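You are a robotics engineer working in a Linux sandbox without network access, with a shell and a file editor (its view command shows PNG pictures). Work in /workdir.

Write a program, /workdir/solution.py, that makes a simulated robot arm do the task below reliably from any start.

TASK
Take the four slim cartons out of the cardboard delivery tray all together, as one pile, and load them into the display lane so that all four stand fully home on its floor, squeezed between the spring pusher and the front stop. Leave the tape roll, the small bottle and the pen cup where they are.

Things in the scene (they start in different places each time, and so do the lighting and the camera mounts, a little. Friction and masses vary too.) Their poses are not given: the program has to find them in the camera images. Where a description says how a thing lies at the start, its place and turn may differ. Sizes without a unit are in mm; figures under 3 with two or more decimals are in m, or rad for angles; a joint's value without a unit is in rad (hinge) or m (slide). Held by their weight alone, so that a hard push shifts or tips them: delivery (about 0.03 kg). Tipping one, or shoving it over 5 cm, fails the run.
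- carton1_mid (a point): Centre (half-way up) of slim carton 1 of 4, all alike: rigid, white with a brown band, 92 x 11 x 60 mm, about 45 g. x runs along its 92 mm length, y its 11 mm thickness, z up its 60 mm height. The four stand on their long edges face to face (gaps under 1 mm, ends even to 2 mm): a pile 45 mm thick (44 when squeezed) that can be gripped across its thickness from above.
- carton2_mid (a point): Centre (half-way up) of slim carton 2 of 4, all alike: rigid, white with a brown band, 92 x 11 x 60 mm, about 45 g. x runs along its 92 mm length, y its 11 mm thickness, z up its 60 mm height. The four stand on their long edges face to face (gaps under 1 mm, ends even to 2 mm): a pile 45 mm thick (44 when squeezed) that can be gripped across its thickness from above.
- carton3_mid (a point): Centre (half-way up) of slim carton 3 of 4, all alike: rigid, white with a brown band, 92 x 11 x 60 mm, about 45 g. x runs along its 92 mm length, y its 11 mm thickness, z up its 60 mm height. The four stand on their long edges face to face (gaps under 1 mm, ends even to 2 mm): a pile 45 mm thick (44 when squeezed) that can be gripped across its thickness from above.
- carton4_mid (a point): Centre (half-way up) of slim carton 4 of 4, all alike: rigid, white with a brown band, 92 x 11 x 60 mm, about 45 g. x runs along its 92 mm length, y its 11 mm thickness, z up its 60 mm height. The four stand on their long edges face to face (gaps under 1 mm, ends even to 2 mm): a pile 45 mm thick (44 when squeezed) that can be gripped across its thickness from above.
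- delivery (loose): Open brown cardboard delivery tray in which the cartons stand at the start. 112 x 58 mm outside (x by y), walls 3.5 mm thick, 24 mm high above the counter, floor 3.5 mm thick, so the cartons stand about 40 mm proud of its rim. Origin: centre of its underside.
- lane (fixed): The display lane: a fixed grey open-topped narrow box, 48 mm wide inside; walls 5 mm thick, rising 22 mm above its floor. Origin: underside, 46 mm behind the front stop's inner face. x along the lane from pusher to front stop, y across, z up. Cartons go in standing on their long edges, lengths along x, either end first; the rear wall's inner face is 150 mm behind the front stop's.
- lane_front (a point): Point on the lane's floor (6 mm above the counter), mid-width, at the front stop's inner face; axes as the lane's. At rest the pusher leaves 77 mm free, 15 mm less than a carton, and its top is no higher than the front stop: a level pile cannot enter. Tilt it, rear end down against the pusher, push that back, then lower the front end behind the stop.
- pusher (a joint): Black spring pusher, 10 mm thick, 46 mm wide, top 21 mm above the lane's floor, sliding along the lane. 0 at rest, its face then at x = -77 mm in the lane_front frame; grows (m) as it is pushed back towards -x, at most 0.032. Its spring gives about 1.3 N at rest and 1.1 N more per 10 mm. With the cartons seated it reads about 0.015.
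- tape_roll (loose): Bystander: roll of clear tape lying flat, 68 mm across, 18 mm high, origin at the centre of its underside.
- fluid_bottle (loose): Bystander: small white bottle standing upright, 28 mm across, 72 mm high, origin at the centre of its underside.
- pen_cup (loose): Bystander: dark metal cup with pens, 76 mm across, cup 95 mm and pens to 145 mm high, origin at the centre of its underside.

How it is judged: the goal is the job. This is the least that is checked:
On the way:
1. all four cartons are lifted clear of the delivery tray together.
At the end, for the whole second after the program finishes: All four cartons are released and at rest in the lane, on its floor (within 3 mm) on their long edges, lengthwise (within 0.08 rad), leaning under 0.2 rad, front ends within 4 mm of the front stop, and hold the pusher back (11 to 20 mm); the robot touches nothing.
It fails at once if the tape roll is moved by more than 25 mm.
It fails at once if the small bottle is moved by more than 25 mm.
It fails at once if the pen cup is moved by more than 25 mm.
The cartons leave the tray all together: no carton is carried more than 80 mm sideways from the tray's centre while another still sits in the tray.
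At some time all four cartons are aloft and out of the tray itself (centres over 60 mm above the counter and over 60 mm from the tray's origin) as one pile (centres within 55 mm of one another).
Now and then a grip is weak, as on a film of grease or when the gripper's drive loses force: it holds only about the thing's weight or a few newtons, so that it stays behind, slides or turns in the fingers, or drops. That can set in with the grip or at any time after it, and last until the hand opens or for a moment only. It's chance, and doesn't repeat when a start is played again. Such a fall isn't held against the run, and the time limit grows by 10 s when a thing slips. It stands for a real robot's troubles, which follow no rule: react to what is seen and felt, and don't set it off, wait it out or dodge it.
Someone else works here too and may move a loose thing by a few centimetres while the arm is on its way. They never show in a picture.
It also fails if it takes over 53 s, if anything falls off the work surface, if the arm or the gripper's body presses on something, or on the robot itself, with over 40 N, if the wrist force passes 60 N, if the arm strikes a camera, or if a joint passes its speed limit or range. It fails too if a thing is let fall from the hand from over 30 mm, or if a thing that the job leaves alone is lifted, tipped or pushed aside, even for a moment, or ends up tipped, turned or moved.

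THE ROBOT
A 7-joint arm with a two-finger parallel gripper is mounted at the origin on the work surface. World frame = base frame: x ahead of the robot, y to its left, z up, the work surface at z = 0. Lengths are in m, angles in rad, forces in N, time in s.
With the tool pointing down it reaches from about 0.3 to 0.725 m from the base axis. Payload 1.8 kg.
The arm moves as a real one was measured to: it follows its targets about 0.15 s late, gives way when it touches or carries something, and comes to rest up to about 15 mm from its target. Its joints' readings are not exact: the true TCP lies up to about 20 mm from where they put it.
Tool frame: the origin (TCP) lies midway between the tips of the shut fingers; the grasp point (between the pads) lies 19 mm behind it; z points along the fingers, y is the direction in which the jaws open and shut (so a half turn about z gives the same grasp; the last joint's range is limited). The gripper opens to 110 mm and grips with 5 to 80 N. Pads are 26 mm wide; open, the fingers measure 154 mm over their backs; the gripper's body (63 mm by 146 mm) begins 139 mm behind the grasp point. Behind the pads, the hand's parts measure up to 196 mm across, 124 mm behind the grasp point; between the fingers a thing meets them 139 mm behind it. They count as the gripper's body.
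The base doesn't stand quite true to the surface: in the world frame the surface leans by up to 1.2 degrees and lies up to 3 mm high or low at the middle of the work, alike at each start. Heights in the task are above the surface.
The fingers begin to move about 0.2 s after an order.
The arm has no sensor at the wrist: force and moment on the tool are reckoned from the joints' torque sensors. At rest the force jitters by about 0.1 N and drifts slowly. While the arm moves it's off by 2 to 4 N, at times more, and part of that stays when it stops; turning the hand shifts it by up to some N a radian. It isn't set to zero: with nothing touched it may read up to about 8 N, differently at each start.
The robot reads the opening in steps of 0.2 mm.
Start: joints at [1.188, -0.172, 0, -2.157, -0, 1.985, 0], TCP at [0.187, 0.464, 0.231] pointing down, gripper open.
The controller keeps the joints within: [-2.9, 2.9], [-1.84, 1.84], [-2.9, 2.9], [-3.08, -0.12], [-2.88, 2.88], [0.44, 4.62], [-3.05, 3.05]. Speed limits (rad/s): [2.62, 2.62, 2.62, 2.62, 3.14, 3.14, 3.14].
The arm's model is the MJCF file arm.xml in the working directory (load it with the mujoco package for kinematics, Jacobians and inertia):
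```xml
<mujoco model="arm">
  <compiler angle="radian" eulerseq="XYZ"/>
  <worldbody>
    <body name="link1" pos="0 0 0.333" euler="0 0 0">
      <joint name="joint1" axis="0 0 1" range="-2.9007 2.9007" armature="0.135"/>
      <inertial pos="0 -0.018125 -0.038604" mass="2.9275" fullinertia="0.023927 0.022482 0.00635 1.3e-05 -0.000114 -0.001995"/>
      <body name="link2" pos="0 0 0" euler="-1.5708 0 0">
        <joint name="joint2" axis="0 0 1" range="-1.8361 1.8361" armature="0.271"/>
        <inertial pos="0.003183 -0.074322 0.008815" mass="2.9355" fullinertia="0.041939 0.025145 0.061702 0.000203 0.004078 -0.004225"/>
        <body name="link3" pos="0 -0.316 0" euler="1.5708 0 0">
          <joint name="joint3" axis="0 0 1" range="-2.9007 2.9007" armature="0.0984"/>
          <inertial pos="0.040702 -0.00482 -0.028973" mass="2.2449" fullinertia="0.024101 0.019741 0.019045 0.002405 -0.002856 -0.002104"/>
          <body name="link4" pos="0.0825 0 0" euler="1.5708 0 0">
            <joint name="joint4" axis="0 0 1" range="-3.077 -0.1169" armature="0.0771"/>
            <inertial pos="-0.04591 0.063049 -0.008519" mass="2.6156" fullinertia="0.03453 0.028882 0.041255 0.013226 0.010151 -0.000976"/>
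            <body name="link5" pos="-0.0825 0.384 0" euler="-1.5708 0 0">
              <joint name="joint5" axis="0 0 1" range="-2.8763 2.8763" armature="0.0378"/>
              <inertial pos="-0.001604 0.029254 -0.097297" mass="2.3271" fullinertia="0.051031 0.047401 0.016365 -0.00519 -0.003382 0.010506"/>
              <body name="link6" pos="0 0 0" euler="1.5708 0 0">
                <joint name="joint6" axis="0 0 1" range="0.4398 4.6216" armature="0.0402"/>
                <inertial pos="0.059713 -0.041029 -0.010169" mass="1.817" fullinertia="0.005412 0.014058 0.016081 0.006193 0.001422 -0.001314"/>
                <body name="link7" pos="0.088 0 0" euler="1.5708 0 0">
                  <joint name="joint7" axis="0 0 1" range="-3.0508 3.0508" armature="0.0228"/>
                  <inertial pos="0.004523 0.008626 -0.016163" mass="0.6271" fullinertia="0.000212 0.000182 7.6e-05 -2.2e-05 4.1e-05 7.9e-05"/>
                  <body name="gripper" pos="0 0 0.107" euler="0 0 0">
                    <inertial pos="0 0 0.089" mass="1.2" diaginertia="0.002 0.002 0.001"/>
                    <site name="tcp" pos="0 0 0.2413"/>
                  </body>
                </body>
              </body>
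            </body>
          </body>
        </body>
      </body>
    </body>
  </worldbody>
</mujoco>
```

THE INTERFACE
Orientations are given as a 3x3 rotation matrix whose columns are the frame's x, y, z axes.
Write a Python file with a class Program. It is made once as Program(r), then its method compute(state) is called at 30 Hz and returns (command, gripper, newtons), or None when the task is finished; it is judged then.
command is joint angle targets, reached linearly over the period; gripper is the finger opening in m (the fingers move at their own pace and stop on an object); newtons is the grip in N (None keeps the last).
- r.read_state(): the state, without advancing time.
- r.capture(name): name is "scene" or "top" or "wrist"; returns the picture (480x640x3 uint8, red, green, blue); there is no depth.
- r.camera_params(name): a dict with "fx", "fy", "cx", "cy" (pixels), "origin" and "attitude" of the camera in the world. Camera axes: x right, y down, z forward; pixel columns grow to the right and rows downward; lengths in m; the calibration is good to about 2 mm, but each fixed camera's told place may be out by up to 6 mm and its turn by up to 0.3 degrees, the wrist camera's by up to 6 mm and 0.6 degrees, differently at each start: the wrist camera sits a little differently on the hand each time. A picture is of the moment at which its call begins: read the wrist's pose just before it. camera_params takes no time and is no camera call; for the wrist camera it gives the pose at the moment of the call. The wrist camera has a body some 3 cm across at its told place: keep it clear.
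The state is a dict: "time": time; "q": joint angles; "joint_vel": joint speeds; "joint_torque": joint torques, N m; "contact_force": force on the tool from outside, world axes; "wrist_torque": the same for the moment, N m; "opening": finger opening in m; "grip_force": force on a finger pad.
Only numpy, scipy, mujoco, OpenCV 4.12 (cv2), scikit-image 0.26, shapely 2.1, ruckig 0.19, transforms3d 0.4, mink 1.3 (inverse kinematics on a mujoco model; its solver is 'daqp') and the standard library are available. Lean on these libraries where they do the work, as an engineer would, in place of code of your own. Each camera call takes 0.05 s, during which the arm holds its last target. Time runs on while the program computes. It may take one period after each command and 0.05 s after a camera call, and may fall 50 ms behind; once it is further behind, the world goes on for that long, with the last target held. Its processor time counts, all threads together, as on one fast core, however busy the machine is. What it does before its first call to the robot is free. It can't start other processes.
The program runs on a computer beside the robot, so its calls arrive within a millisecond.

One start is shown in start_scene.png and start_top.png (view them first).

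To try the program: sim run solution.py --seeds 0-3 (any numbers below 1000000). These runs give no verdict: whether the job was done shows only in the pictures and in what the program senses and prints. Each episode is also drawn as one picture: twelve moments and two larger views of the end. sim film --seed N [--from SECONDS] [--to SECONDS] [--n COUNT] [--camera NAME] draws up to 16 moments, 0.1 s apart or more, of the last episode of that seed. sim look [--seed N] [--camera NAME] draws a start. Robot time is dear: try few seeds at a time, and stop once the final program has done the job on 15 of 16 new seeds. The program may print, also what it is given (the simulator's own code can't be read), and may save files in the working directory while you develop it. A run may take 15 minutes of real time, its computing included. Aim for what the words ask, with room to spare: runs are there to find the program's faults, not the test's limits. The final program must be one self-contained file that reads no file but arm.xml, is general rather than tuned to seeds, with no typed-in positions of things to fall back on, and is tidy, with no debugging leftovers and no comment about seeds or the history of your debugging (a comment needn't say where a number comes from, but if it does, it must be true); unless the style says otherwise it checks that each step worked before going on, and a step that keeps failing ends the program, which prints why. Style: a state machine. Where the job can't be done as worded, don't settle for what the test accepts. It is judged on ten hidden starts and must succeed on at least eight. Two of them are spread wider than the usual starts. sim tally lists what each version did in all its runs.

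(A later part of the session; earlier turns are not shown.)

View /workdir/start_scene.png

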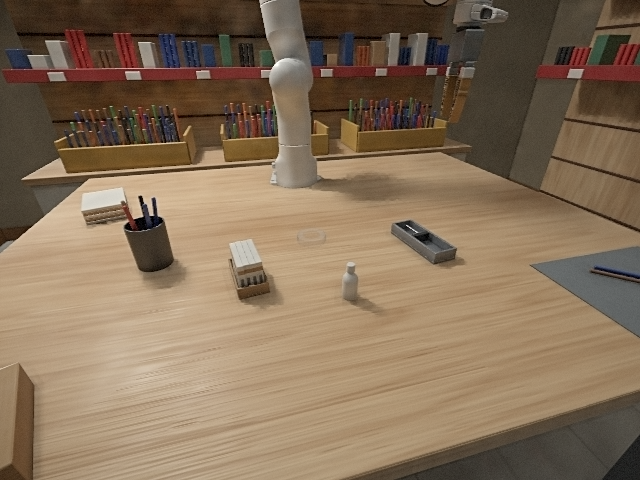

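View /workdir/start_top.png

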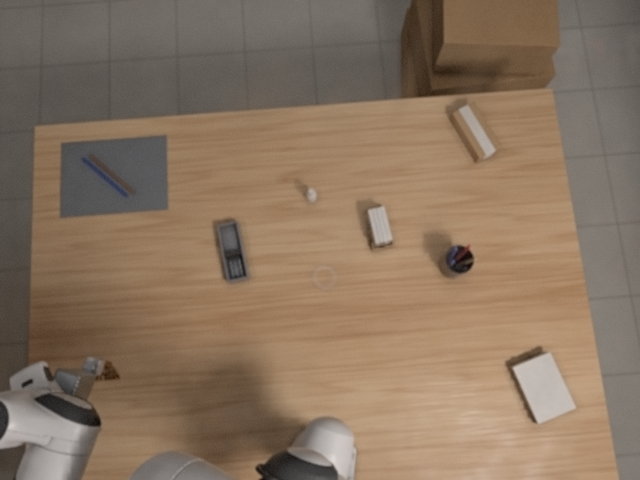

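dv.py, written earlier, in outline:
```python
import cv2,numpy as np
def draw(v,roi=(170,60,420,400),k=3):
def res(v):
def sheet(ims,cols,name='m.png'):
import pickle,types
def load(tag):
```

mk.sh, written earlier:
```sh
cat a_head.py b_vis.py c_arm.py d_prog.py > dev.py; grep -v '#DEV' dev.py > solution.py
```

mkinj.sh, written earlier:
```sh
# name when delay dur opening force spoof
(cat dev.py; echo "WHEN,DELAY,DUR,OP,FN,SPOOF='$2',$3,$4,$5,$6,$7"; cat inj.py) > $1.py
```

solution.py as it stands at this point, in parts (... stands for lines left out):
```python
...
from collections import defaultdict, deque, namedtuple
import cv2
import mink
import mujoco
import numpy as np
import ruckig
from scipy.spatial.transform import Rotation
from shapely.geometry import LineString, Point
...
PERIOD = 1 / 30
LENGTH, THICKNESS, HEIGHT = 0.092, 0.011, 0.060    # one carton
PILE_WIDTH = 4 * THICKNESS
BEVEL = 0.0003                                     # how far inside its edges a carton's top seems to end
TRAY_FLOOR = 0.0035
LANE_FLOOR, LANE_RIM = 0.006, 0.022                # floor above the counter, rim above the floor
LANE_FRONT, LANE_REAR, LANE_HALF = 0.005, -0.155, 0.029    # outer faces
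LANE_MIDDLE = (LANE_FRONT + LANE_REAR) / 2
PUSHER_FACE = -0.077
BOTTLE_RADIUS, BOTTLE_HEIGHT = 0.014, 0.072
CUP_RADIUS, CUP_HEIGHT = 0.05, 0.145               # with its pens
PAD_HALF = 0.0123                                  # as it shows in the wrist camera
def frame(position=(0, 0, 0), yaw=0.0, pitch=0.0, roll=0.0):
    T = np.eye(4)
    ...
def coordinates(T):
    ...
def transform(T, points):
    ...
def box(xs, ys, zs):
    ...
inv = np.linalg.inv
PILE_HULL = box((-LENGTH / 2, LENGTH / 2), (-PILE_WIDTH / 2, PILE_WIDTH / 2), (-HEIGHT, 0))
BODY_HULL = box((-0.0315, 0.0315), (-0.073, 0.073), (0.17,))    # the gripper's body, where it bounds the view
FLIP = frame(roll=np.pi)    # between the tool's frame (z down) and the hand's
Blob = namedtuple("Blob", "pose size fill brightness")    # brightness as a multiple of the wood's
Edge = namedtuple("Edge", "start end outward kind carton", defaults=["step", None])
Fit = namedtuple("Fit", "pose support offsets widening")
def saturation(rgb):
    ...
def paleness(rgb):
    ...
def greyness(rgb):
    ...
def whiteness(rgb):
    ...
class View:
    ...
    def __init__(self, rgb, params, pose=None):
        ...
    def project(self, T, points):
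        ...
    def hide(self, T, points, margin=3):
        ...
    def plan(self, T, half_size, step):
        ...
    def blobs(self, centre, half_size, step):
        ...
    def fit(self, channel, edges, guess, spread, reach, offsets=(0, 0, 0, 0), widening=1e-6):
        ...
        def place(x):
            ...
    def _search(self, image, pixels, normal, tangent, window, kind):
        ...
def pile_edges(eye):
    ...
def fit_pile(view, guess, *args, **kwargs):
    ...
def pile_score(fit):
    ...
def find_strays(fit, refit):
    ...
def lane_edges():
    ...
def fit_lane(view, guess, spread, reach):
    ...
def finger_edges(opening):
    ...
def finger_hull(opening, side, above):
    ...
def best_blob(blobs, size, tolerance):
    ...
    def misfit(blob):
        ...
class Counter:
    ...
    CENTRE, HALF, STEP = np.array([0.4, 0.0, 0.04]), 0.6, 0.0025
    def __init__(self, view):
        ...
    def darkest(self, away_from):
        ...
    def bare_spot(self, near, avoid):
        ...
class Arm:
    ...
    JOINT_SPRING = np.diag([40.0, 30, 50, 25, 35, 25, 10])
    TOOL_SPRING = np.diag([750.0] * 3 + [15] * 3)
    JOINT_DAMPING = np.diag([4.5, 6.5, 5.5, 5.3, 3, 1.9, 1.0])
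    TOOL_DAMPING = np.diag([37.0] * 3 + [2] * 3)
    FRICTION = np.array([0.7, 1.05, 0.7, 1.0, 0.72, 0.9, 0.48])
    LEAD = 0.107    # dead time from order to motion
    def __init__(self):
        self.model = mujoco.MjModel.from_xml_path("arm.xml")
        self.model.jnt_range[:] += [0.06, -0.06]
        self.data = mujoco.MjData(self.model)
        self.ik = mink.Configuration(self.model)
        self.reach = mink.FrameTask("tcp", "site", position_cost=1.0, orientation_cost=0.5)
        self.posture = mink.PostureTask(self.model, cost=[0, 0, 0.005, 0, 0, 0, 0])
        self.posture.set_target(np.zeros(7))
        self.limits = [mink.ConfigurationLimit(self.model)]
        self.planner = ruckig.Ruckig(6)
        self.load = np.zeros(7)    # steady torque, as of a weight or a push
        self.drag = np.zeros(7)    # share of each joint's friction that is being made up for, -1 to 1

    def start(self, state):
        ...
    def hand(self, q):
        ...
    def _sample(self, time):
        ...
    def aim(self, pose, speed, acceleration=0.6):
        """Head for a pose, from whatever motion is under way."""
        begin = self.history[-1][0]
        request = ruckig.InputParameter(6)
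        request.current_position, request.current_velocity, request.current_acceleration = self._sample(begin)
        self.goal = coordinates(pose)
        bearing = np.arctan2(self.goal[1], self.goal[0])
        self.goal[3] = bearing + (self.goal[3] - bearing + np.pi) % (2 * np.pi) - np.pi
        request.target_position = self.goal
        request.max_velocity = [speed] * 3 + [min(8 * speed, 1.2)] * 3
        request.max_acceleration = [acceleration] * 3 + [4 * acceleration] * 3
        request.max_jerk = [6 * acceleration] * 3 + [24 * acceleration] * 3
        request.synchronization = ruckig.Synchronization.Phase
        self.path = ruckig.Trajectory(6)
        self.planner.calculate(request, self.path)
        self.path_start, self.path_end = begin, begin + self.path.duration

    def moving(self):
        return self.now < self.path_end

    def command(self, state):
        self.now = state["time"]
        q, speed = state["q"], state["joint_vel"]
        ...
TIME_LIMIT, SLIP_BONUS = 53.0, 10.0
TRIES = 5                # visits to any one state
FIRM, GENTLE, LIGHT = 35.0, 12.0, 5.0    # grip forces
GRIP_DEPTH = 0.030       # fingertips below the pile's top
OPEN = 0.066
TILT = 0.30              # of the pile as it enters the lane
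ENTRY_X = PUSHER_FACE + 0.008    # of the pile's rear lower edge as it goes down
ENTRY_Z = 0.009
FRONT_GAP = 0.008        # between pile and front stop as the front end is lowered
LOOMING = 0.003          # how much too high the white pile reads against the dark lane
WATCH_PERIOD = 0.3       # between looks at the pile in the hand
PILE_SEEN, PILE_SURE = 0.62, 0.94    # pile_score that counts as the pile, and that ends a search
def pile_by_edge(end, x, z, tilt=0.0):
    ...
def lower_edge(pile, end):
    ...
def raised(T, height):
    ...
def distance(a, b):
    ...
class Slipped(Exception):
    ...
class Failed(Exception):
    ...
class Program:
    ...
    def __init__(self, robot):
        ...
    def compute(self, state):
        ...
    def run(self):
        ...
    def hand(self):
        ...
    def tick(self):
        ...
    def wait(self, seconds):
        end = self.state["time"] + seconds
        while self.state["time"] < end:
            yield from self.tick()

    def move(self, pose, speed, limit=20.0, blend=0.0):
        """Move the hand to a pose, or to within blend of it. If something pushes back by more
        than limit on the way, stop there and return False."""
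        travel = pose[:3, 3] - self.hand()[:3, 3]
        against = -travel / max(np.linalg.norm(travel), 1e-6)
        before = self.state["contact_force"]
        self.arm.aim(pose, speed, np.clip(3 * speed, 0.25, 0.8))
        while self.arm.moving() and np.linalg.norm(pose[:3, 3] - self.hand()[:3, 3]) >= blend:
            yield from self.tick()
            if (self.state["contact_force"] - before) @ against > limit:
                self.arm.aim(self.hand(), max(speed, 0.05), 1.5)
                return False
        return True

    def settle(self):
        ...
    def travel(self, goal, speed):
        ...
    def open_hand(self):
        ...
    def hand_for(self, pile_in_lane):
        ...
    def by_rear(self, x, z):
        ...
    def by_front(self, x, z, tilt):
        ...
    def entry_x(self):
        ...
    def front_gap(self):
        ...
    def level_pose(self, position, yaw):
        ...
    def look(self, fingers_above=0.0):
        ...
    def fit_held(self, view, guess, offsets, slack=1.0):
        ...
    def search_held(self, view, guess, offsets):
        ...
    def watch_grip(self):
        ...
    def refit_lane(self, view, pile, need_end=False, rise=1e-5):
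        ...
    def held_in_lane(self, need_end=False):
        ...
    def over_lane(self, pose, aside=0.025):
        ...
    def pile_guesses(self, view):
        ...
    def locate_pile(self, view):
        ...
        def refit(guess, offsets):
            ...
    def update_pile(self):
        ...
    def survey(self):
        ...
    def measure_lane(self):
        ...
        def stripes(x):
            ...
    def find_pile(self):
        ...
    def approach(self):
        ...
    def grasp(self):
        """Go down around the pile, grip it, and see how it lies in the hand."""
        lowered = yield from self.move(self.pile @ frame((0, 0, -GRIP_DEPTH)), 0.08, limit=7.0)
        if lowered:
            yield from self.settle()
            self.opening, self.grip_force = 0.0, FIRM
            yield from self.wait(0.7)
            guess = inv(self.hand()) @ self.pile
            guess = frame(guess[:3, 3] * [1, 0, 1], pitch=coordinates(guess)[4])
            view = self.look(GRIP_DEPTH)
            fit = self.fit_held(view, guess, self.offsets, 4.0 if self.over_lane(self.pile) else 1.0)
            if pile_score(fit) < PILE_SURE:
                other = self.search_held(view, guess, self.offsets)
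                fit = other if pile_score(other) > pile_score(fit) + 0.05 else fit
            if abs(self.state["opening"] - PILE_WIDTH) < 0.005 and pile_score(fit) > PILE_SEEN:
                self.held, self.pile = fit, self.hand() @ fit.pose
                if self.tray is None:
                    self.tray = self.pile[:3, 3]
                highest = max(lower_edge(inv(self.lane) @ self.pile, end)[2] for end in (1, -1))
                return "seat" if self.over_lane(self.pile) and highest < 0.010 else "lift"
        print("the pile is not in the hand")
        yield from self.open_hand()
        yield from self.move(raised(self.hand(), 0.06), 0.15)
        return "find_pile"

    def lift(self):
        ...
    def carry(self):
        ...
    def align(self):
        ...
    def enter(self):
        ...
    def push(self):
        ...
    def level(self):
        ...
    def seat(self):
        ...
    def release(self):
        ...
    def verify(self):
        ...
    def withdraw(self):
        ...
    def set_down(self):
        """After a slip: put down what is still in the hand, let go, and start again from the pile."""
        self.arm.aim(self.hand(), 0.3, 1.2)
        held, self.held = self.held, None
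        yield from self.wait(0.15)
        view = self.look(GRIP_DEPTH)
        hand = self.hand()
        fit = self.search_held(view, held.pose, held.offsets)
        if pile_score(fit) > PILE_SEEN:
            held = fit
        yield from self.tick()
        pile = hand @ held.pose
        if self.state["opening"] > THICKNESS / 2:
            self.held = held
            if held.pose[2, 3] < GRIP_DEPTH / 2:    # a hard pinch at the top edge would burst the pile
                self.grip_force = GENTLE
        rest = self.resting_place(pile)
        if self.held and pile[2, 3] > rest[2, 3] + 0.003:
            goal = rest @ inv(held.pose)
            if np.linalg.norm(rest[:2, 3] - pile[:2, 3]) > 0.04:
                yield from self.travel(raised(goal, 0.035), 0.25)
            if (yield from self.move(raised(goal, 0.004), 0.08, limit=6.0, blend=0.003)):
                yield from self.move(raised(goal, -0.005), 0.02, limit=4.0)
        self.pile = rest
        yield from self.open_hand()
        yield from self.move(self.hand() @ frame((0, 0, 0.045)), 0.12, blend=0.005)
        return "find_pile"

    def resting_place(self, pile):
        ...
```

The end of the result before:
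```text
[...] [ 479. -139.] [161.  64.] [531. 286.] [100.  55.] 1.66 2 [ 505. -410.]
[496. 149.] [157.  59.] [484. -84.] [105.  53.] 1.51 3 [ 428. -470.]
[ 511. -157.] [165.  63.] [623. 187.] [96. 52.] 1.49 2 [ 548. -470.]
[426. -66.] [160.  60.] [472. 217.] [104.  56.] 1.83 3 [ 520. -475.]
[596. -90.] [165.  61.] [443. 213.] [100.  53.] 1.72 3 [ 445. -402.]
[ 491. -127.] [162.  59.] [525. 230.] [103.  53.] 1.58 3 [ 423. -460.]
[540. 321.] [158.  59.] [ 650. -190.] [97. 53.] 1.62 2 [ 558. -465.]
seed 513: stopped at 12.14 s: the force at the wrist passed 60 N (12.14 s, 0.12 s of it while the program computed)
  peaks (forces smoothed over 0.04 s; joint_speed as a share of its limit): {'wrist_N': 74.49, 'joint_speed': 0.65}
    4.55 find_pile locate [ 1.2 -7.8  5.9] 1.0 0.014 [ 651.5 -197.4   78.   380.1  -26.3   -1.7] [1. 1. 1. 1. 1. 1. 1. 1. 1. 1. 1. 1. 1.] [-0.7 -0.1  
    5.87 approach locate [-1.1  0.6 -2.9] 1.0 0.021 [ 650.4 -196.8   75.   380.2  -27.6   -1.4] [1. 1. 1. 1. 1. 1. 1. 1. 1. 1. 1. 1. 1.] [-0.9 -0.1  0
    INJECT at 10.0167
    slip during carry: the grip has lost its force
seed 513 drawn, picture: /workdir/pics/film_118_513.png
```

```bash
cd /workdir && ls -t d | head -3; python - <<'E'
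exec(open('a_head.py').read())
import glob,os
from dv import *
np.set_printoptions(precision=1,suppress=True,linewidth=200)
f=max(glob.glob('d/run_*'),key=os.path.getmtime);tag=f[6:-4];print(tag)
S,V=load(tag);m=mujoco.MjModel.from_xml_path('arm.xml');d=mujoco.MjData(m)
def P(q):
    d.qpos[:]=q;mujoco.mj_kinematics(m,d);T=frame(d.site_xpos[0]);T[:3,:3]=d.site_xmat[0].reshape(3,3);return coordinates(T@FLIP)*1e3
for n,s,c,w in S:
    if s['time']>9.9: print(f"{s['time']:.2f}",n,P(s['q']),P(w)[:3],s['contact_force'],round(s['opening']*1e3,1),round(s['grip_force'],1))
E
sim film --seed 513 --from 10 --to 12.2 --n 12 --camera scene
```

View /workdir/pics/film_118_513.png

```text
run_615_316.pkl
v_615_316_10.28.pkl
v_615_316_10.03.pkl
615_316
9.93 carry [ 627.8 -130.5  135.1  298.1  -77.6    5.2] [ 630.3 -128.6  135.1] [-0.2 -1.1 -1.9] 42.1 35.0
9.97 carry [ 627.4 -119.7  135.6  288.9  -86.3    3.9] [ 628.7 -118.6  135.1] [-0.2 -0.4 -0.7] 42.1 35.0
10.00 carry [ 626.8 -108.4  135.7  280.   -94.7    2.8] [ 627.1 -108.7  135.1] [-0.3  0.4 -0.8] 42.1 35.0
10.08 carry [ 622.7  -80.3  134.8  263.  -108.     3. ] [623.1 -83.7 135.1] [ 0.6  1.6 -0.7] 42.1 35.0
10.12 set_down [ 620.2  -69.6  134.4  257.7 -110.     4.6] [621.5 -73.6 135.1] [ 0.4  2.3 -1.5] 43.8 5.1
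10.15 set_down [ 617.6  -60.1  134.   253.5 -111.3    5.9] [620.  -63.6 135.1] [ 0.3  4.3 -1.8] 43.8 5.0
10.18 set_down [ 615.5  -51.8  133.9  249.5 -113.2    6.8] [618.3 -53.7 135.1] [ 0.9  0.1 -1.2] 43.8 5.0
10.22 set_down [ 614.4  -44.   134.   240.2 -118.3    7.1] [616.7 -43.7 135.1] [ 0.  -0.8 -1.2] 43.8 5.0
10.25 set_down [ 613.9  -35.7  134.   229.8 -125.2    6.5] [615.4 -34.  135.1] [ 0.6 -0.4 -1. ] 43.8 5.0
10.39 set_down [ 614.2    0.4  133.8  214.3 -133.8    3.6] [614.6  -3.2 134.9] [ 0.3  4.8 -1.5] 43.8 5.0
10.43 set_down [ 614.7    6.   133.9  214.9 -133.1    3.7] [614.9   0.7 134.9] [ 0.9  5.2 -1.3] 43.8 5.0
10.46 set_down [ 615.3    9.4  134.   215.2 -132.6    3.6] [615.1   4.5 134.9] [ 0.8  4.7 -1.4] 43.8 5.0
10.49 set_down [ 615.9   10.9  134.   216.2 -132.1    3.4] [615.4   8.3 134.9] [ 1.   1.7 -1.5] 43.8 5.0
10.53 set_down [ 616.    10.9  134.   216.5 -130.8    3.5] [615.6   9.4 134.8] [ 1.1  5.6 -1.3] 43.8 5.0
10.56 set_down [ 615.7    9.2  134.   219.3 -128.7    3.2] [615.8   8.8 134.7] [ 1.   2.6 -1.8] 43.8 5.0
10.59 set_down [ 615.2    5.9  134.   222.1 -126.2    2.3] [615.9   6.8 134.6] [ 0.4  1.9 -2. ] 43.8 5.0
10.62 set_down [ 614.5    1.9  134.   223.4 -123.7    1.7] [616.    3.8 134.3] [-0.6  2.1 -1.5] 43.8 5.0
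10.66 set_down [ 613.8   -2.5  133.9  224.8 -121.7    1.6] [616.   -0.4 134. ] [ 0.2  2.3 -1.5] 43.8 5.0
10.69 set_down [ 613.4   -7.4  133.9  225.3 -120.6    2. ] [616.   -5.7 133.7] [ 0.5  1.9 -0.4] 43.8 5.0
10.72 set_down [ 613.5  -13.   133.8  226.1 -120.9    2.5] [616.  -12.  133.5] [ 0.7  2.8 -0.1] 43.8 5.0
10.76 set_down [ 613.8  -19.4  133.8  227.1 -121.8    3.1] [616.  -19.2 133.2] [-0.2  2.4 -1.1] 43.8 5.0
10.79 set_down [ 614.2  -26.7  133.7  228.1 -122.8    3.5] [616.  -27.4 132.9] [ 1.2  3.2 -1.2] 43.8 5.0
10.82 set_down [ 614.8  -35.2  133.5  229.2 -123.7    3.7] [616.  -36.3 132.6] [ 0.9  3.2 -1.5] 43.8 5.0
10.86 set_down [ 615.2  -44.7  133.2  230.2 -123.8    3.7] [616.  -46.1 132.3] [ 1.2  3.  -1.6] 43.8 5.0
10.89 set_down [ 615.4  -55.2  132.8  230.9 -123.     3.6] [616.  -56.6 132. ] [ 1.6  3.4 -1. ] 43.8 5.0
10.93 set_down [ 615.5  -66.6  132.4  231.4 -121.6    3.5] [616.  -67.8 131.7] [ 1.3  2.3 -1.6] 43.8 5.0
10.96 set_down [ 615.6  -78.8  131.9  231.5 -120.1    3.5] [616.  -79.6 131.4] [ 0.7  2.2 -1.9] 43.8 5.0
10.99 set_down [ 615.8  -91.6  131.4  231.3 -119.2    3.6] [616.  -92.  131.1] [ 1.7  3.7 -1.4] 43.8 5.0
11.03 set_down [ 616.2 -104.9  130.9  231.1 -119.4    3.5] [ 616.  -104.9  130.8] [ 1.3  2.9 -1.5] 43.8 5.0
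11.06 set_down [ 616.7 -118.6  130.4  231.  -120.8    2.9] [ 616.  -118.2  130.5] [ 1.1  1.9 -0.8] 43.8 5.0
11.09 set_down [ 617.3 -132.7  129.9  231.  -122.4    2.1] [ 616.  -132.   130.2] [ 0.8  2.2 -1.1] 43.8 5.0
11.12 set_down [ 617.5 -147.   129.4  230.8 -123.3    1.5] [ 616.  -146.1  129.9] [ 0.5  1.9 -1.8] 43.8 5.0
11.16 set_down [ 617.1 -161.5  129.   230.4 -122.6    1.5] [ 616.  -160.4  129.6] [ 1.   1.2 -1.7] 43.8 5.0
11.19 set_down [ 616.4 -176.   128.6  229.8 -120.6    2. ] [ 616.  -175.1  129.3] [ 0.7  1.9 -1.7] 43.8 5.0
11.22 set_down [ 615.6 -190.5  128.4  229.5 -118.2    2.9] [ 616.  -189.8  129.1] [-0.3  1.6 -1.8] 43.8 5.0
11.26 set_down [ 615.  -205.1  128.4  229.5 -116.1    4. ] [ 616.  -204.7  128.8] [ 0.7  1.2 -1.5] 43.8 5.0
11.29 set_down [ 614.8 -219.7  128.5  229.9 -115.1    4.9] [ 616.  -219.8  128.5] [ 0.1  2.6 -1. ] 43.8 5.0
11.32 set_down [ 615.1 -234.5  128.6  230.7 -115.8    4.9] [ 616.  -234.7  128.2] [ 0.8  1.5 -1.2] 43.8 5.0
11.36 set_down [ 616.  -249.5  128.7  231.5 -118.     3.9] [ 616.  -249.7  127.9] [ 1.   1.8 -1.2] 43.8 5.0
11.39 set_down [ 616.9 -264.5  128.7  232.2 -120.6    2.3] [ 616.1 -264.6  127.6] [ 1.   0.8 -0.9] 43.8 5.0
11.43 set_down [ 617.6 -279.4  128.4  232.5 -122.3    0.8] [ 616.1 -279.2  127.3] [ 0.7  0.9 -1.1] 43.8 5.0
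11.46 set_down [ 617.7 -294.1  128.   232.2 -122.     0.3] [ 616.1 -293.7  127. ] [ 2.1  1.3 -1.5] 43.8 5.0
11.49 set_down [ 617.3 -308.3  127.4  231.3 -120.2    0.9] [ 616.1 -308.   126.7] [ 1.2  1.1 -1.4] 43.8 5.0
11.53 set_down [ 616.7 -322.   126.9  230.4 -117.8    2.4] [ 616.1 -321.9  126.4] [ 1.4  1.1 -0.6] 43.8 5.0
11.56 set_down [ 616.1 -335.4  126.4  230.2 -115.6    4.1] [ 616.1 -335.6  126.1] [ 1.5  1.1 -1.5] 43.8 5.0
11.59 set_down [ 615.7 -348.5  126.   230.7 -114.2    5.4] [ 616.1 -349.   125.8] [ 0.9  0.3 -1.7] 43.8 5.0
11.62 set_down [ 615.9 -361.5  125.7  231.5 -114.4    5.6] [ 616.1 -362.1  125.5] [ 1.1  1.2 -1. ] 43.8 5.0
11.66 set_down [ 616.3 -374.6  125.5  232.3 -115.7    4.4] [ 616.1 -374.9  125.2] [ 0.8  1.  -1.7] 43.8 5.0
11.69 set_down [ 616.9 -387.6  125.2  232.9 -117.3    2.3] [ 616.1 -387.5  125. ] [ 0.4  1.1 -1.4] 43.8 5.0
11.72 set_down [ 617.2 -400.2  124.9  232.5 -118.5    0.8] [ 616.1 -399.8  124.7] [ 0.6  0.2 -1.3] 43.8 5.0
11.76 set_down [ 617.2 -412.2  124.5  231.3 -118.5    0.9] [ 616.1 -411.8  124.4] [ 0.8  0.6 -1.9] 43.8 5.0
11.79 set_down [ 616.9 -423.5  124.2  229.9 -117.6    2.4] [ 616.1 -423.5  124.1] [ 1.2  1.4 -2.5] 43.8 4.9
11.82 set_down [ 616.9 -434.3  124.1  229.2 -117.1    4.3] [ 616.1 -435.   123.8] [ 0.6  1.5 -1.6] 43.8 5.0
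11.86 set_down [ 616.8 -444.7  123.9  229.2 -116.3    6.3] [ 616.1 -446.1  123.5] [ 1.2  1.4 -0.5] 43.8 5.0
11.89 set_down [ 616.2 -454.6  123.1  229.4 -114.4    9.4] [ 616.1 -457.   123.2] [2.5 0.7 1.9] 43.8 4.9
11.93 set_down [ 614.9 -463.7  120.9  229.4 -111.5   14.3] [ 616.1 -467.6  122.9] [3.1 0.6 3.2] 43.8 5.0
11.96 set_down [ 612.6 -471.7  116.6  229.1 -106.5   21.5] [ 616.1 -478.   122.6] [ 3.2 -0.1  5.4] 43.8 5.0
11.99 set_down [ 608.6 -478.2  108.9  228.1  -98.2   33.6] [ 616.1 -488.1  122.3] [ 4.7 -0.7  9.2] 43.8 5.0
12.03 set_down [ 602.1 -482.1   96.4  226.3  -84.3   53.8] [ 616.1 -497.8  122. ] [ 6.4 -2.6 12.9] 42.1 35.0
12.06 set_down [ 591.8 -482.2   77.3  224.   -62.2   86.3] [ 616.1 -507.4  121.7] [ 8.3 -4.4 16.7] 42.1 35.0
12.09 set_down [ 577.5 -478.    51.9  222.3  -31.6  131.3] [ 616.1 -516.6  121.4] [ 7.9 -4.3 12.1] 42.1 34.9
12.12 set_down [ 561.4 -470.9   23.2  221.7    1.1  183.1] [ 616.  -525.2  121.1] [ 16.4 -12.4  55.8] 43.3 35.5
picture: /workdir/pics/part_0_513.png
```

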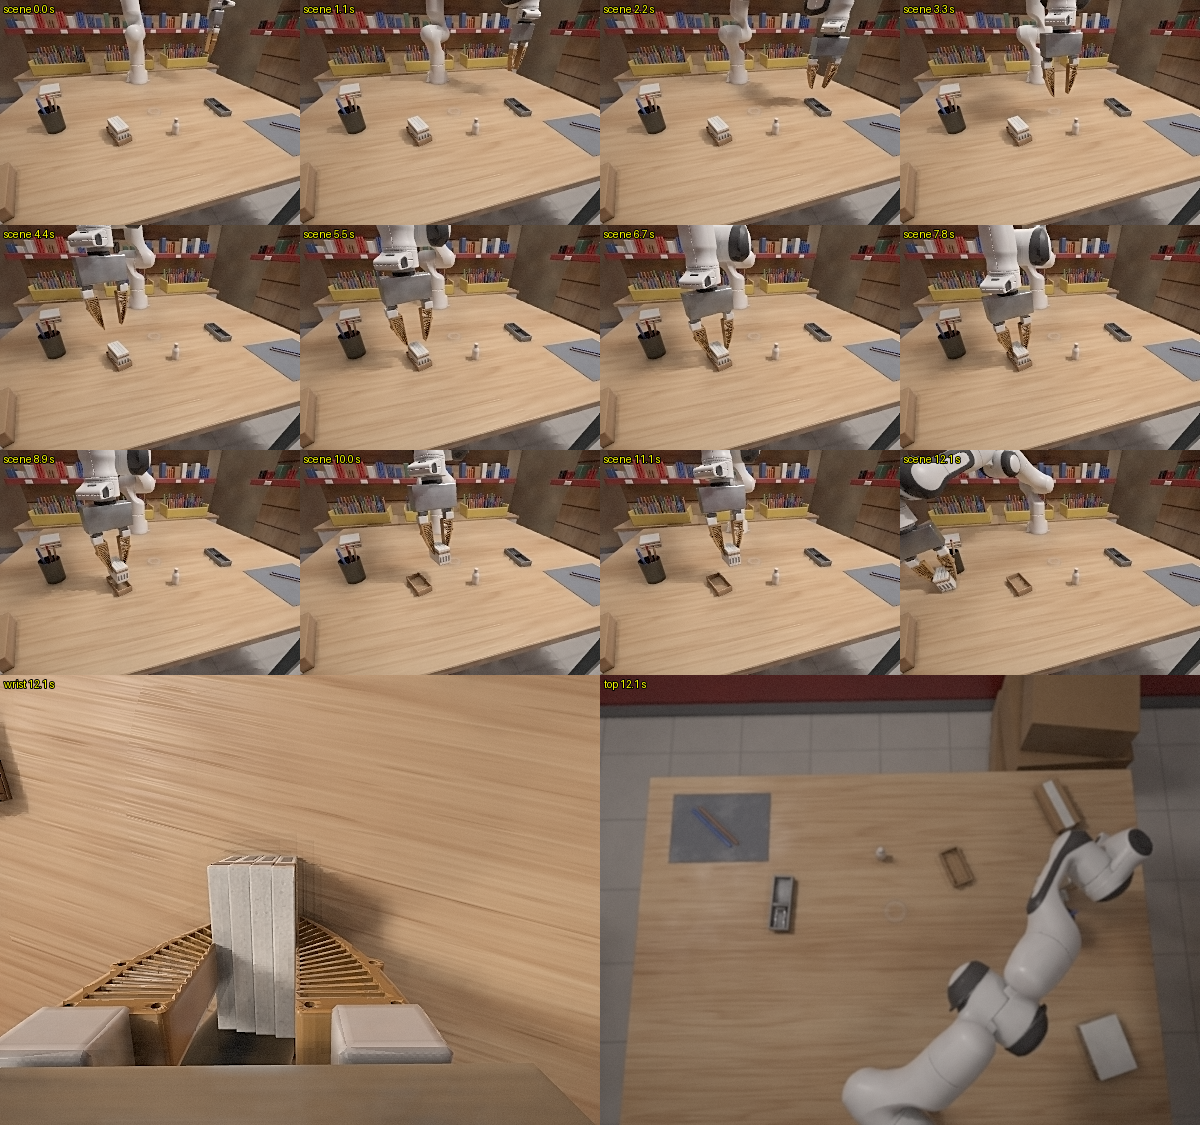

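```bash
cd /workdir && cat > fz.py <<'E'
import ruckig,numpy as np,sys
np.set_printoptions(precision=4,suppress=True,linewidth=200)
rng=np.random.default_rng(0);pl=ruckig.Ruckig(6)
def plan(st,goal,speed,acc,sync):
    r=ruckig.InputParameter(6);r.current_position,r.current_velocity,r.current_acceleration=st;r.target_position=goal
    r.max_velocity=[speed]*3+[min(8*speed,1.2)]*3;r.max_acceleration=[acc]*3+[4*acc]*3;r.max_jerk=[6*acc]*3+[24*acc]*3
    r.synchronization=sync;T=ruckig.Trajectory(6);res=pl.calculate(r,T);return T,res
def samp(T): return np.array([T.at_time(t)[0] for t in np.linspace(0,T.duration,40)])
S=ruckig.Synchronization
for sync in(S.Phase,S.Time,S.No):
  bad=err=0;worst=0;rng=np.random.default_rng(0)
  for i in range(3000):
    a=np.array([.65,-.19,.135,.38,0,0])+rng.normal(0,.02,6);b=np.array([.55,.3,.135,.05,-.3,0])+rng.normal(0,.02,6)
    try:
        T,_=plan((a,np.zeros(6),np.zeros(6)),b,.3,.8,S.Phase);t=rng.uniform(.2,T.duration-.1)
        h=np.array(T.at_time(t-.1)[0])+rng.normal(0,.003,6)
        T2,r2=plan(T.at_time(t),h,.3,1.2,sync);t2=rng.uniform(.15,.35);st=T2.at_time(t2)
        h2=np.array(T2.at_time(t2-.1)[0])+rng.normal(0,.003,6);h2[2]+=rng.uniform(0,.01)
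        T3,r3=plan(st,h2,.25,.75,sync)
    except Exception as e: err+=1;continue
    ex=np.abs(samp(T3)-h2)[:,:3].max();worst=max(worst,ex)
    if ex>.1 or r3!=ruckig.Result.Working:
        bad+=1
        if bad<3:print(r3,T3.duration,ex,T3.independent_min_durations,np.array(st),h2)
  print(sync,bad,err,worst)
E
python fz.py
```

```text
Traceback (most recent call last):
  File "/workdir/fz.py", line 1, in <module>
    import ruckig,numpy as np,sys
ImportError: libstdc++.so.6: cannot open shared object file: No such file or directory
```

```bash
cd /workdir && sed -i 's/^import ruckig,numpy as np,sys/import numpy as np,cv2,mujoco,ruckig,sys/' fz.py && python fz.py
```

```text
Result.Working 1.5010672419108153 0.1017144481024698 [0.444025533310599, 1.5010672419108153, 0.0958415133363493, 0.25247727196067127, 0.2865450120844287, 0.117192609533665] [[ 0.5568  0.2617  0.1436  0.0681 -0.2796  0.0163]
 [ 0.0259 -0.0721 -0.0048  0.0413  0.0384 -0.0043]
 [ 0.     -1.2     0.      0.      0.      0.    ]] [ 0.5504  0.2614  0.1434  0.0644 -0.2872  0.0151]
Result.Working 1.563301681192913 0.11856918807964348 [0.21896921695485408, 1.563301681192913, 0.3146446257036206, 0.26452768970074536, 0.23902777964500987, 0.20147772504877573] [[ 0.5252  0.2348  0.1235  0.1102 -0.2929  0.0411]
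 [ 0.0084 -0.1167  0.0065  0.0563  0.0497  0.0012]
 [ 0.     -1.103   0.      0.      0.      0.    ]] [ 0.5247  0.2404  0.1289  0.1076 -0.2943  0.0366]
Synchronization.Phase 24 0 0.13498635547005017
Result.Working 1.5010672419108153 0.1017144481024698 [0.444025533310599, 1.5010672419108153, 0.0958415133363493, 0.25247727196067127, 0.2865450120844287, 0.117192609533665] [[ 0.5568  0.2617  0.1436  0.0681 -0.2796  0.0163]
 [ 0.0259 -0.0721 -0.0048  0.0413  0.0384 -0.0043]
 [ 0.     -1.2     0.      0.      0.      0.    ]] [ 0.5504  0.2614  0.1434  0.0644 -0.2872  0.0151]
Result.Working 1.563301681192913 0.11856918807964348 [0.21896921695485408, 1.563301681192913, 0.3146446257036206, 0.26452768970074536, 0.23902777964500987, 0.20147772504877573] [[ 0.5252  0.2348  0.1235  0.1102 -0.2929  0.0411]
 [ 0.0084 -0.1167  0.0065  0.0563  0.0497  0.0012]
 [ 0.     -1.103   0.      0.      0.      0.    ]] [ 0.5247  0.2404  0.1289  0.1076 -0.2943  0.0366]
Synchronization.Time 24 0 0.13498635547005017
Result.Working 1.5010672419108153 0.1017144481024698 [0.5342029713928146, 1.5010672419108153, 0.15018281975936243, 0.26500625238358294, 0.2727253038827452, 0.14131061999440409] [[ 0.5645  0.2617  0.1411  0.0879 -0.2608  0.014 ]
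 [ 0.0708 -0.0721 -0.      0.0387  0.0219  0.    ]
 [-0.3729 -1.2     0.     -1.4932 -1.1226  0.    ]] [ 0.553   0.2614  0.1407  0.0759 -0.275   0.0124]
Result.Working 1.563301681192913 0.11856918807964348 [0.18335631911350558, 1.563301681192913, 0.3472892927880611, 0.2687027171302321, 0.23181938534026358, 0.19795365873231183] [[ 0.529   0.2348  0.1264  0.1342 -0.2711  0.0417]
 [ 0.     -0.1167  0.      0.0507  0.0272  0.    ]
 [-0.0238 -1.103   0.     -1.7082 -1.252   0.    ]] [ 0.5281  0.2404  0.1323  0.1225 -0.2793  0.0373]
Synchronization.No 24 0 0.13498635547005017
```

```bash
cd /workdir && python - <<'E'
p='c_arm.py';s=open(p).read()
s=s.replace('''        """Head for a pose, from whatever motion is under way."""
        begin = self.history[-1][0]
''','''        """Head for a pose, from whatever motion is under way. That motion's limit on acceleration
        is kept if it is higher: with a lower one the hand would run far past the pose."""
        begin = self.history[-1][0]
        if begin < self.path_end:
            acceleration = max(acceleration, self.acceleration)
        self.acceleration = acceleration
''')
s=s.replace('''    def moving(self):''','''    def halt(self):
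        """Brake to a stop along the present path."""
        pose, velocity, _ = self._sample(self.history[-1][0])
        stop = np.add(pose, np.multiply(velocity, 0.2))
        self.aim(frame(stop[:3], *stop[3:]), 0.3, 1.2)

    def moving(self):''')
s=s.replace('''        self.planner = ruckig.Ruckig(6)
''','''        self.planner = ruckig.Ruckig(6)
        self.acceleration = 0.0    # limit of the last motion planned
''')
open(p,'w').write(s)
p='d_prog.py';s=open(p).read()
s=s.replace('''        self.arm.aim(self.hand(), 0.3, 1.2)
        held, self.held''','''        self.arm.halt()
        held, self.held''')
s=s.replace('''        view = self.look(GRIP_DEPTH)
        hand = self.hand()
        fit = self.search_held(view, held.pose, held.offsets)
''','''        fit = self.search_held(self.look(GRIP_DEPTH), held.pose, held.offsets)
''')
s=s.replace('''        yield from self.tick()
        pile = hand @ held.pose
''','''        yield from self.tick()
        while self.arm.moving():
            yield from self.tick()
        pile = self.hand() @ held.pose
''')
open(p,'w').write(s)
E
sh mk.sh; awk 'length>120' solution.py
cat > fz.py <<'E'
exec(open('solution.py').read())
rng=np.random.default_rng(0);A=Arm();q=np.array([0,-.17,0,-2.1,0,2,0.])
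def F(c):return frame(c[:3],*c[3:])
worst=0;ws=0
for i in range(4000):
    A.start(dict(time=0.,q=q));a=np.array([.55,rng.uniform(-.3,.3),.135,.1,0,0]);A.goal=a.copy();t=0.
    for k in range(4):
        p,v,_=map(np.array,A._sample(t));kind=rng.integers(3) if k else 0
        sp=rng.choice([.012,.02,.04,.08,.12,.25,.3,.4])
        if kind==0: g=p+rng.normal(0,1,6)*[.05,.2,.03,.3,.1,0]*rng.choice([.05,1]);A.aim(F(g),sp,np.clip(3*sp,.25,.8))
        elif kind==1: A.halt()
        else: A.aim(F(p-.1*v),max(sp,.05),1.5)
        P=np.array([A._sample(u)[0] for u in np.linspace(t,A.path_end,30)])[:,:3]
        lo,hi=np.minimum(p,A.goal)[:3],np.maximum(p,A.goal)[:3];ex=max((P-hi).max(),(lo-P).max())
        worst=max(worst,ex);ws=max(ws,ex-.3*np.abs(v[:3]).max())
        t+=rng.uniform(0,1)*(A.path_end-t);A.history.append((t,np.zeros(14)))
print('worst overshoot',worst,'beyond 0.3 s of travel',ws)
E
python fz.py
G='seed|peaks|slip|INJECT|done|stopped|camera|not |blocked'
sh mkinj.sh f2 carry 1.2 99 0 5 0; sim run f2.py --seeds 513 | grep -E "$G" | cut -c1-150
sh mkinj.sh f3 carry 1.9 99 0 5 0; sim run f3.py --seeds 600 | grep -E "$G" | cut -c1-150; for f in f1 f4 f5 f6 f8; do grep ^WHEN $f.py; done
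```

```text
worst overshoot 0.18768405362890475 beyond 0.3 s of travel 0.08266067409039965
seed 513: ran (36.58 s, 0.14 s of it while the program computed)
  peaks (forces smoothed over 0.04 s; joint_speed as a share of its limit): {'wrist_N': 4.74, 'joint_speed': 0.39}
    INJECT at 10.1083
    slip during carry: the grip has lost its force
    14.04 set_down blocked [ 0.1  0.4  8.7  0.4 -0.1  0.4]
    32.51 seat blocked [-0.8  0.5  5.9 -2.3 -0.6  1.7]
    the camera reads a gap of 0.1 mm and a height of 0.1 mm
    done: the four cartons stand in the lane
seed 513 drawn, picture: /workdir/pics/film_119_513.png
seed 600: ran (34.93 s, 0.18 s of it while the program computed)
  peaks (forces smoothed over 0.04 s; joint_speed as a share of its limit): {'wrist_N': 6.16, 'joint_speed': 0.55}
    INJECT at 11.433300000000001
    slip during carry: the grip has lost its force
    15.25 set_down blocked [-1.3  0.   6.3 -2.5  2.2  1.4]
    30.90 seat blocked [-0.5  0.2  5.   0.8 -0.2 -1.1]
    the camera reads a gap of 0.0 mm and a height of -0.5 mm
    done: the four cartons stand in the lane
seed 600 drawn, picture: /workdir/pics/film_120_600.png
WHEN,DELAY,DUR,OP,FN,SPOOF='lift',0,99,0.04398,5,1
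WHEN,DELAY,DUR,OP,FN,SPOOF='align',0.7,0.2,0.046,50,1
WHEN,DELAY,DUR,OP,FN,SPOOF='lift',0.35,0.15,0.046,50,1
WHEN,DELAY,DUR,OP,FN,SPOOF='level',0.7,99,0.04395,5,1
WHEN,DELAY,DUR,OP,FN,SPOOF='carry',0.9,0.4,0.05,50,0
```

```bash
cd /workdir && G='seed|peaks|slip|INJECT|done|stopped|camera|not |blocked'
sh mkinj.sh f1 lift 0 99 0.04398 5 1; sh mkinj.sh f4 align 0.7 0.2 0.046 50 1; sh mkinj.sh f6 level 0.7 99 0.04395 5 1
for p in "f1 601" "f4 602" "f6 603"; do set -- $p; sim run $1.py --seeds $2 | grep -E "$G" | grep -v drawn| cut -c1-150; done; sim tally | tail -6
```

```text
seed 601: ran (30.01 s, 0.16 s of it while the program computed)
  peaks (forces smoothed over 0.04 s; joint_speed as a share of its limit): {'wrist_N': 6.2, 'joint_speed': 0.47}
    INJECT at 7.8917
    slip during lift: the pile has moved in the fingers
    25.98 seat blocked [-0.5 -0.7  5.4 -4.  -1.3 -1.8]
    the camera reads a gap of 0.1 mm and a height of -0.4 mm
    done: the four cartons stand in the lane
seed 602: ran (32.47 s, 0.12 s of it while the program computed)
  peaks (forces smoothed over 0.04 s; joint_speed as a share of its limit): {'wrist_N': 5.87, 'joint_speed': 0.54}
    INJECT at 11.7
    slip during align: the pile has moved in the fingers
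    28.47 seat blocked [-0.5  1.   7.6  1.4 -1.9  1.5]
    the camera reads a gap of 0.9 mm and a height of 0.4 mm
    done: the four cartons stand in the lane
seed 603: ran (36.96 s, 0.19 s of it while the program computed)
  peaks (forces smoothed over 0.04 s; joint_speed as a share of its limit): {'wrist_N': 5.08, 'joint_speed': 0.42}
    INJECT at 16.8167
    slip during level: the pile has moved in the fingers
    32.89 seat blocked [-2.3  1.3  8.  -1.5 -1.1  2.5]
    the camera reads a gap of 1.0 mm and a height of 0.6 mm
    done: the four cartons stand in the lane
version 36, f2.py: 1 runs, on seeds 513; peak wrist force 5 N, highest fall 2 mm, largest shift of a thing to be left alone 0 mm
version 37, f3.py: 1 runs, on seeds 600; peak wrist force 6 N, highest fall 1 mm, largest shift of a thing to be left alone 0 mm
version 38, f1.py: 1 runs, on seeds 601; peak wrist force 6 N, highest fall 2 mm, largest shift of a thing to be left alone 0 mm
version 39, f4.py: 1 runs, on seeds 602; peak wrist force 6 N, highest fall 13 mm, largest shift of a thing to be left alone 1 mm
version 40, f6.py: 1 runs, on seeds 603; peak wrist force 5 N, highest fall 1 mm, largest shift of a thing to be left alone 1 mm
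The program as it stands hasn't run.
```

```bash
cd /workdir && sh mk.sh && md5sum solution.py && sim run solution.py --seeds 700-707 | grep -v "printed"
```

```text
22891e5c8d9676ca2ac8aea7c1038a2c  solution.py
seed 700: ran (24.85 s, 0.05 s of it while the program computed)
  peaks (forces smoothed over 0.04 s; joint_speed as a share of its limit): {'wrist_N': 6.07, 'joint_speed': 0.34}
    the camera reads a gap of 0.2 mm and a height of -0.6 mm
    done: the four cartons stand in the lane
seed 701: ran (22.9 s, 0.05 s of it while the program computed)
  peaks (forces smoothed over 0.04 s; joint_speed as a share of its limit): {'wrist_N': 4.65, 'joint_speed': 0.37}
    the camera reads a gap of 0.2 mm and a height of 0.4 mm
    done: the four cartons stand in the lane
seed 702: ran (25.67 s, 0.05 s of it while the program computed)
  peaks (forces smoothed over 0.04 s; joint_speed as a share of its limit): {'wrist_N': 5.92, 'joint_speed': 0.48}
    the camera reads a gap of -0.1 mm and a height of -0.5 mm
    done: the four cartons stand in the lane
seed 703: ran (22.31 s, 0.06 s of it while the program computed)
  peaks (forces smoothed over 0.04 s; joint_speed as a share of its limit): {'wrist_N': 7.19, 'joint_speed': 0.42}
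    the camera reads a gap of 0.0 mm and a height of -0.6 mm
    done: the four cartons stand in the lane
seed 704: ran (21.95 s, 0.05 s of it while the program computed)
  peaks (forces smoothed over 0.04 s; joint_speed as a share of its limit): {'wrist_N': 6.71, 'joint_speed': 0.41}
    the camera reads a gap of 0.3 mm and a height of 0.1 mm
    done: the four cartons stand in the lane
seed 705: ran (24.27 s, 0.1 s of it while the program computed)
  peaks (forces smoothed over 0.04 s; joint_speed as a share of its limit): {'wrist_N': 5.33, 'joint_speed': 0.45}
    the camera reads a gap of 0.1 mm and a height of -0.8 mm
    done: the four cartons stand in the lane
seed 706: ran (22.63 s, 0.05 s of it while the program computed)
  peaks (forces smoothed over 0.04 s; joint_speed as a share of its limit): {'wrist_N': 4.59, 'joint_speed': 0.45}
    the camera reads a gap of 0.1 mm and a height of -0.5 mm
    done: the four cartons stand in the lane
seed 707: ran (23.78 s)
  peaks (forces smoothed over 0.04 s; joint_speed as a share of its limit): {'wrist_N': 4.72, 'joint_speed': 0.32}
    the camera reads a gap of -0.1 mm and a height of -0.3 mm
    done: the four cartons stand in the lane
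seed 700 drawn, picture: /workdir/pics/film_131_700.png
seed 701 drawn, picture: /workdir/pics/film_131_701.png
seed 702 drawn, picture: /workdir/pics/film_131_702.png
seed 703 drawn, picture: /workdir/pics/film_131_703.png
seed 704 drawn, picture: /workdir/pics/film_131_704.png
seed 705 drawn, picture: /workdir/pics/film_131_705.png
seed 706 drawn, picture: /workdir/pics/film_131_706.png
seed 707 drawn, picture: /workdir/pics/film_131_707.png
8 run
```

```bash
cd /workdir && sim run solution.py --seeds 708-715 | grep -v "printed"; sim tally | tail -22; grep -n "DEV\|pickle\|open(\|seed" solution.py; python -m pyflakes solution.py 2>/dev/null; wc -l solution.py
python - <<'E'
import glob,cv2,numpy as np
o=[]
for s in range(700,716):
    im=cv2.imread(sorted(glob.glob(f'pics/film_*_{s}.png'))[-1]);c=im[790:1060,170:390].copy();cv2.putText(c,str(s),(3,18),0,.6,(255,255,255),2);o.append(c)
cv2.imwrite('m.png',np.vstack([np.hstack(o[:8]),np.hstack(o[8:])]))
E
```

View /workdir/m.png

```text
seed 708: ran (23.74 s, 0.11 s of it while the program computed)
  peaks (forces smoothed over 0.04 s; joint_speed as a share of its limit): {'wrist_N': 5.78, 'joint_speed': 0.41}
    the camera reads a gap of 0.6 mm and a height of -0.1 mm
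    done: the four cartons stand in the lane
seed 709: ran (22.93 s, 0.17 s of it while the program computed)
  peaks (forces smoothed over 0.04 s; joint_speed as a share of its limit): {'wrist_N': 4.8, 'joint_speed': 0.47}
    the camera reads a gap of 0.4 mm and a height of -0.5 mm
    done: the four cartons stand in the lane
seed 710: ran (27.34 s, 0.06 s of it while the program computed)
  peaks (forces smoothed over 0.04 s; joint_speed as a share of its limit): {'wrist_N': 6.51, 'joint_speed': 0.47}
    the camera reads a gap of 0.1 mm and a height of 0.4 mm
    done: the four cartons stand in the lane
seed 711: ran (23.87 s, 0.2 s of it while the program computed)
  peaks (forces smoothed over 0.04 s; joint_speed as a share of its limit): {'wrist_N': 5.31, 'joint_speed': 0.47}
    the camera reads a gap of -0.0 mm and a height of 0.1 mm
    done: the four cartons stand in the lane
seed 712: ran (22.6 s)
  peaks (forces smoothed over 0.04 s; joint_speed as a share of its limit): {'wrist_N': 7.43, 'joint_speed': 0.43}
    the camera reads a gap of 0.6 mm and a height of 0.8 mm
    done: the four cartons stand in the lane
seed 713: ran (23.92 s, 0.05 s of it while the program computed)
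  peaks (forces smoothed over 0.04 s; joint_speed as a share of its limit): {'wrist_N': 6.15, 'joint_speed': 0.34}
    the camera reads a gap of 0.7 mm and a height of 0.6 mm
    done: the four cartons stand in the lane
seed 714: ran (24.03 s, 0.12 s of it while the program computed)
  peaks (forces smoothed over 0.04 s; joint_speed as a share of its limit): {'wrist_N': 5.44, 'joint_speed': 0.44}
    the camera reads a gap of 1.4 mm and a height of 1.0 mm
    done: the four cartons stand in the lane
seed 715: ran (23.53 s)
  peaks (forces smoothed over 0.04 s; joint_speed as a share of its limit): {'wrist_N': 5.03, 'joint_speed': 0.43}
    the camera reads a gap of -0.1 mm and a height of -1.9 mm
    done: the four cartons stand in the lane
seed 708 drawn, picture: /workdir/pics/film_139_708.png
seed 709 drawn, picture: /workdir/pics/film_139_709.png
seed 710 drawn, picture: /workdir/pics/film_139_710.png
seed 711 drawn, picture: /workdir/pics/film_139_711.png
seed 712 drawn, picture: /workdir/pics/film_139_712.png
seed 713 drawn, picture: /workdir/pics/film_139_713.png
seed 714 drawn, picture: /workdir/pics/film_139_714.png
seed 715 drawn, picture: /workdir/pics/film_139_715.png
8 run
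versions 1-29: 73 runs
version 30, sv.py: 1 runs, on seeds 201; peak wrist force 20 N, highest fall 1 mm, largest shift of a thing to be left alone 0 mm
version 31, solution.py: 8 runs, on seeds 300-307; peak wrist force 7 N, highest fall 1 mm, largest shift of a thing to be left alone 1 mm
version 32, grab.py: 1 runs, on seeds 300; peak wrist force 0 N, highest fall 0 mm, largest shift of a thing to be left alone 0 mm
version 33, grab.py: 17 runs, on seeds 400-415,513; peak wrist force 0 N, highest fall 0 mm, largest shift of a thing to be left alone 0 mm
version 34, solution.py: 17 runs, on seeds 300,500-515; peak wrist force 7 N, highest fall 4 mm, largest shift of a thing to be left alone 2 mm
version 35, f2.py: 1 runs, on seeds 513; peak wrist force 74 N, highest fall 35 mm, largest shift of a thing to be left alone 72 mm
version 36, f2.py: 1 runs, on seeds 513; peak wrist force 5 N, highest fall 2 mm, largest shift of a thing to be left alone 0 mm
version 37, f3.py: 1 runs, on seeds 600; peak wrist force 6 N, highest fall 1 mm, largest shift of a thing to be left alone 0 mm
version 38, f1.py: 1 runs, on seeds 601; peak wrist force 6 N, highest fall 2 mm, largest shift of a thing to be left alone 0 mm
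version 39, f4.py: 1 runs, on seeds 602; peak wrist force 6 N, highest fall 13 mm, largest shift of a thing to be left alone 1 mm
version 40, f6.py: 1 runs, on seeds 603; peak wrist force 5 N, highest fall 1 mm, largest shift of a thing to be left alone 1 mm
version 41, solution.py as it stands: 16 runs, on seeds 700-715; peak wrist force 7 N, highest fall 4 mm, largest shift of a thing to be left alone 2 mm
976 solution.py
```

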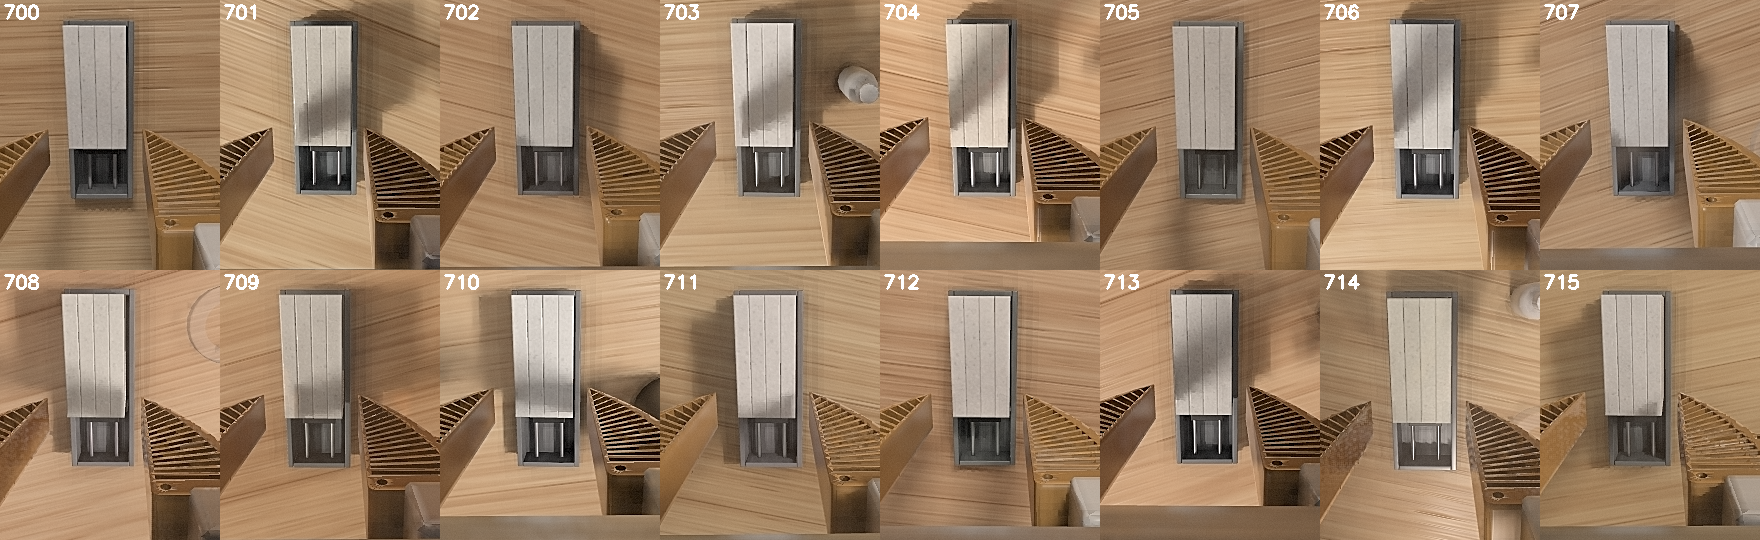

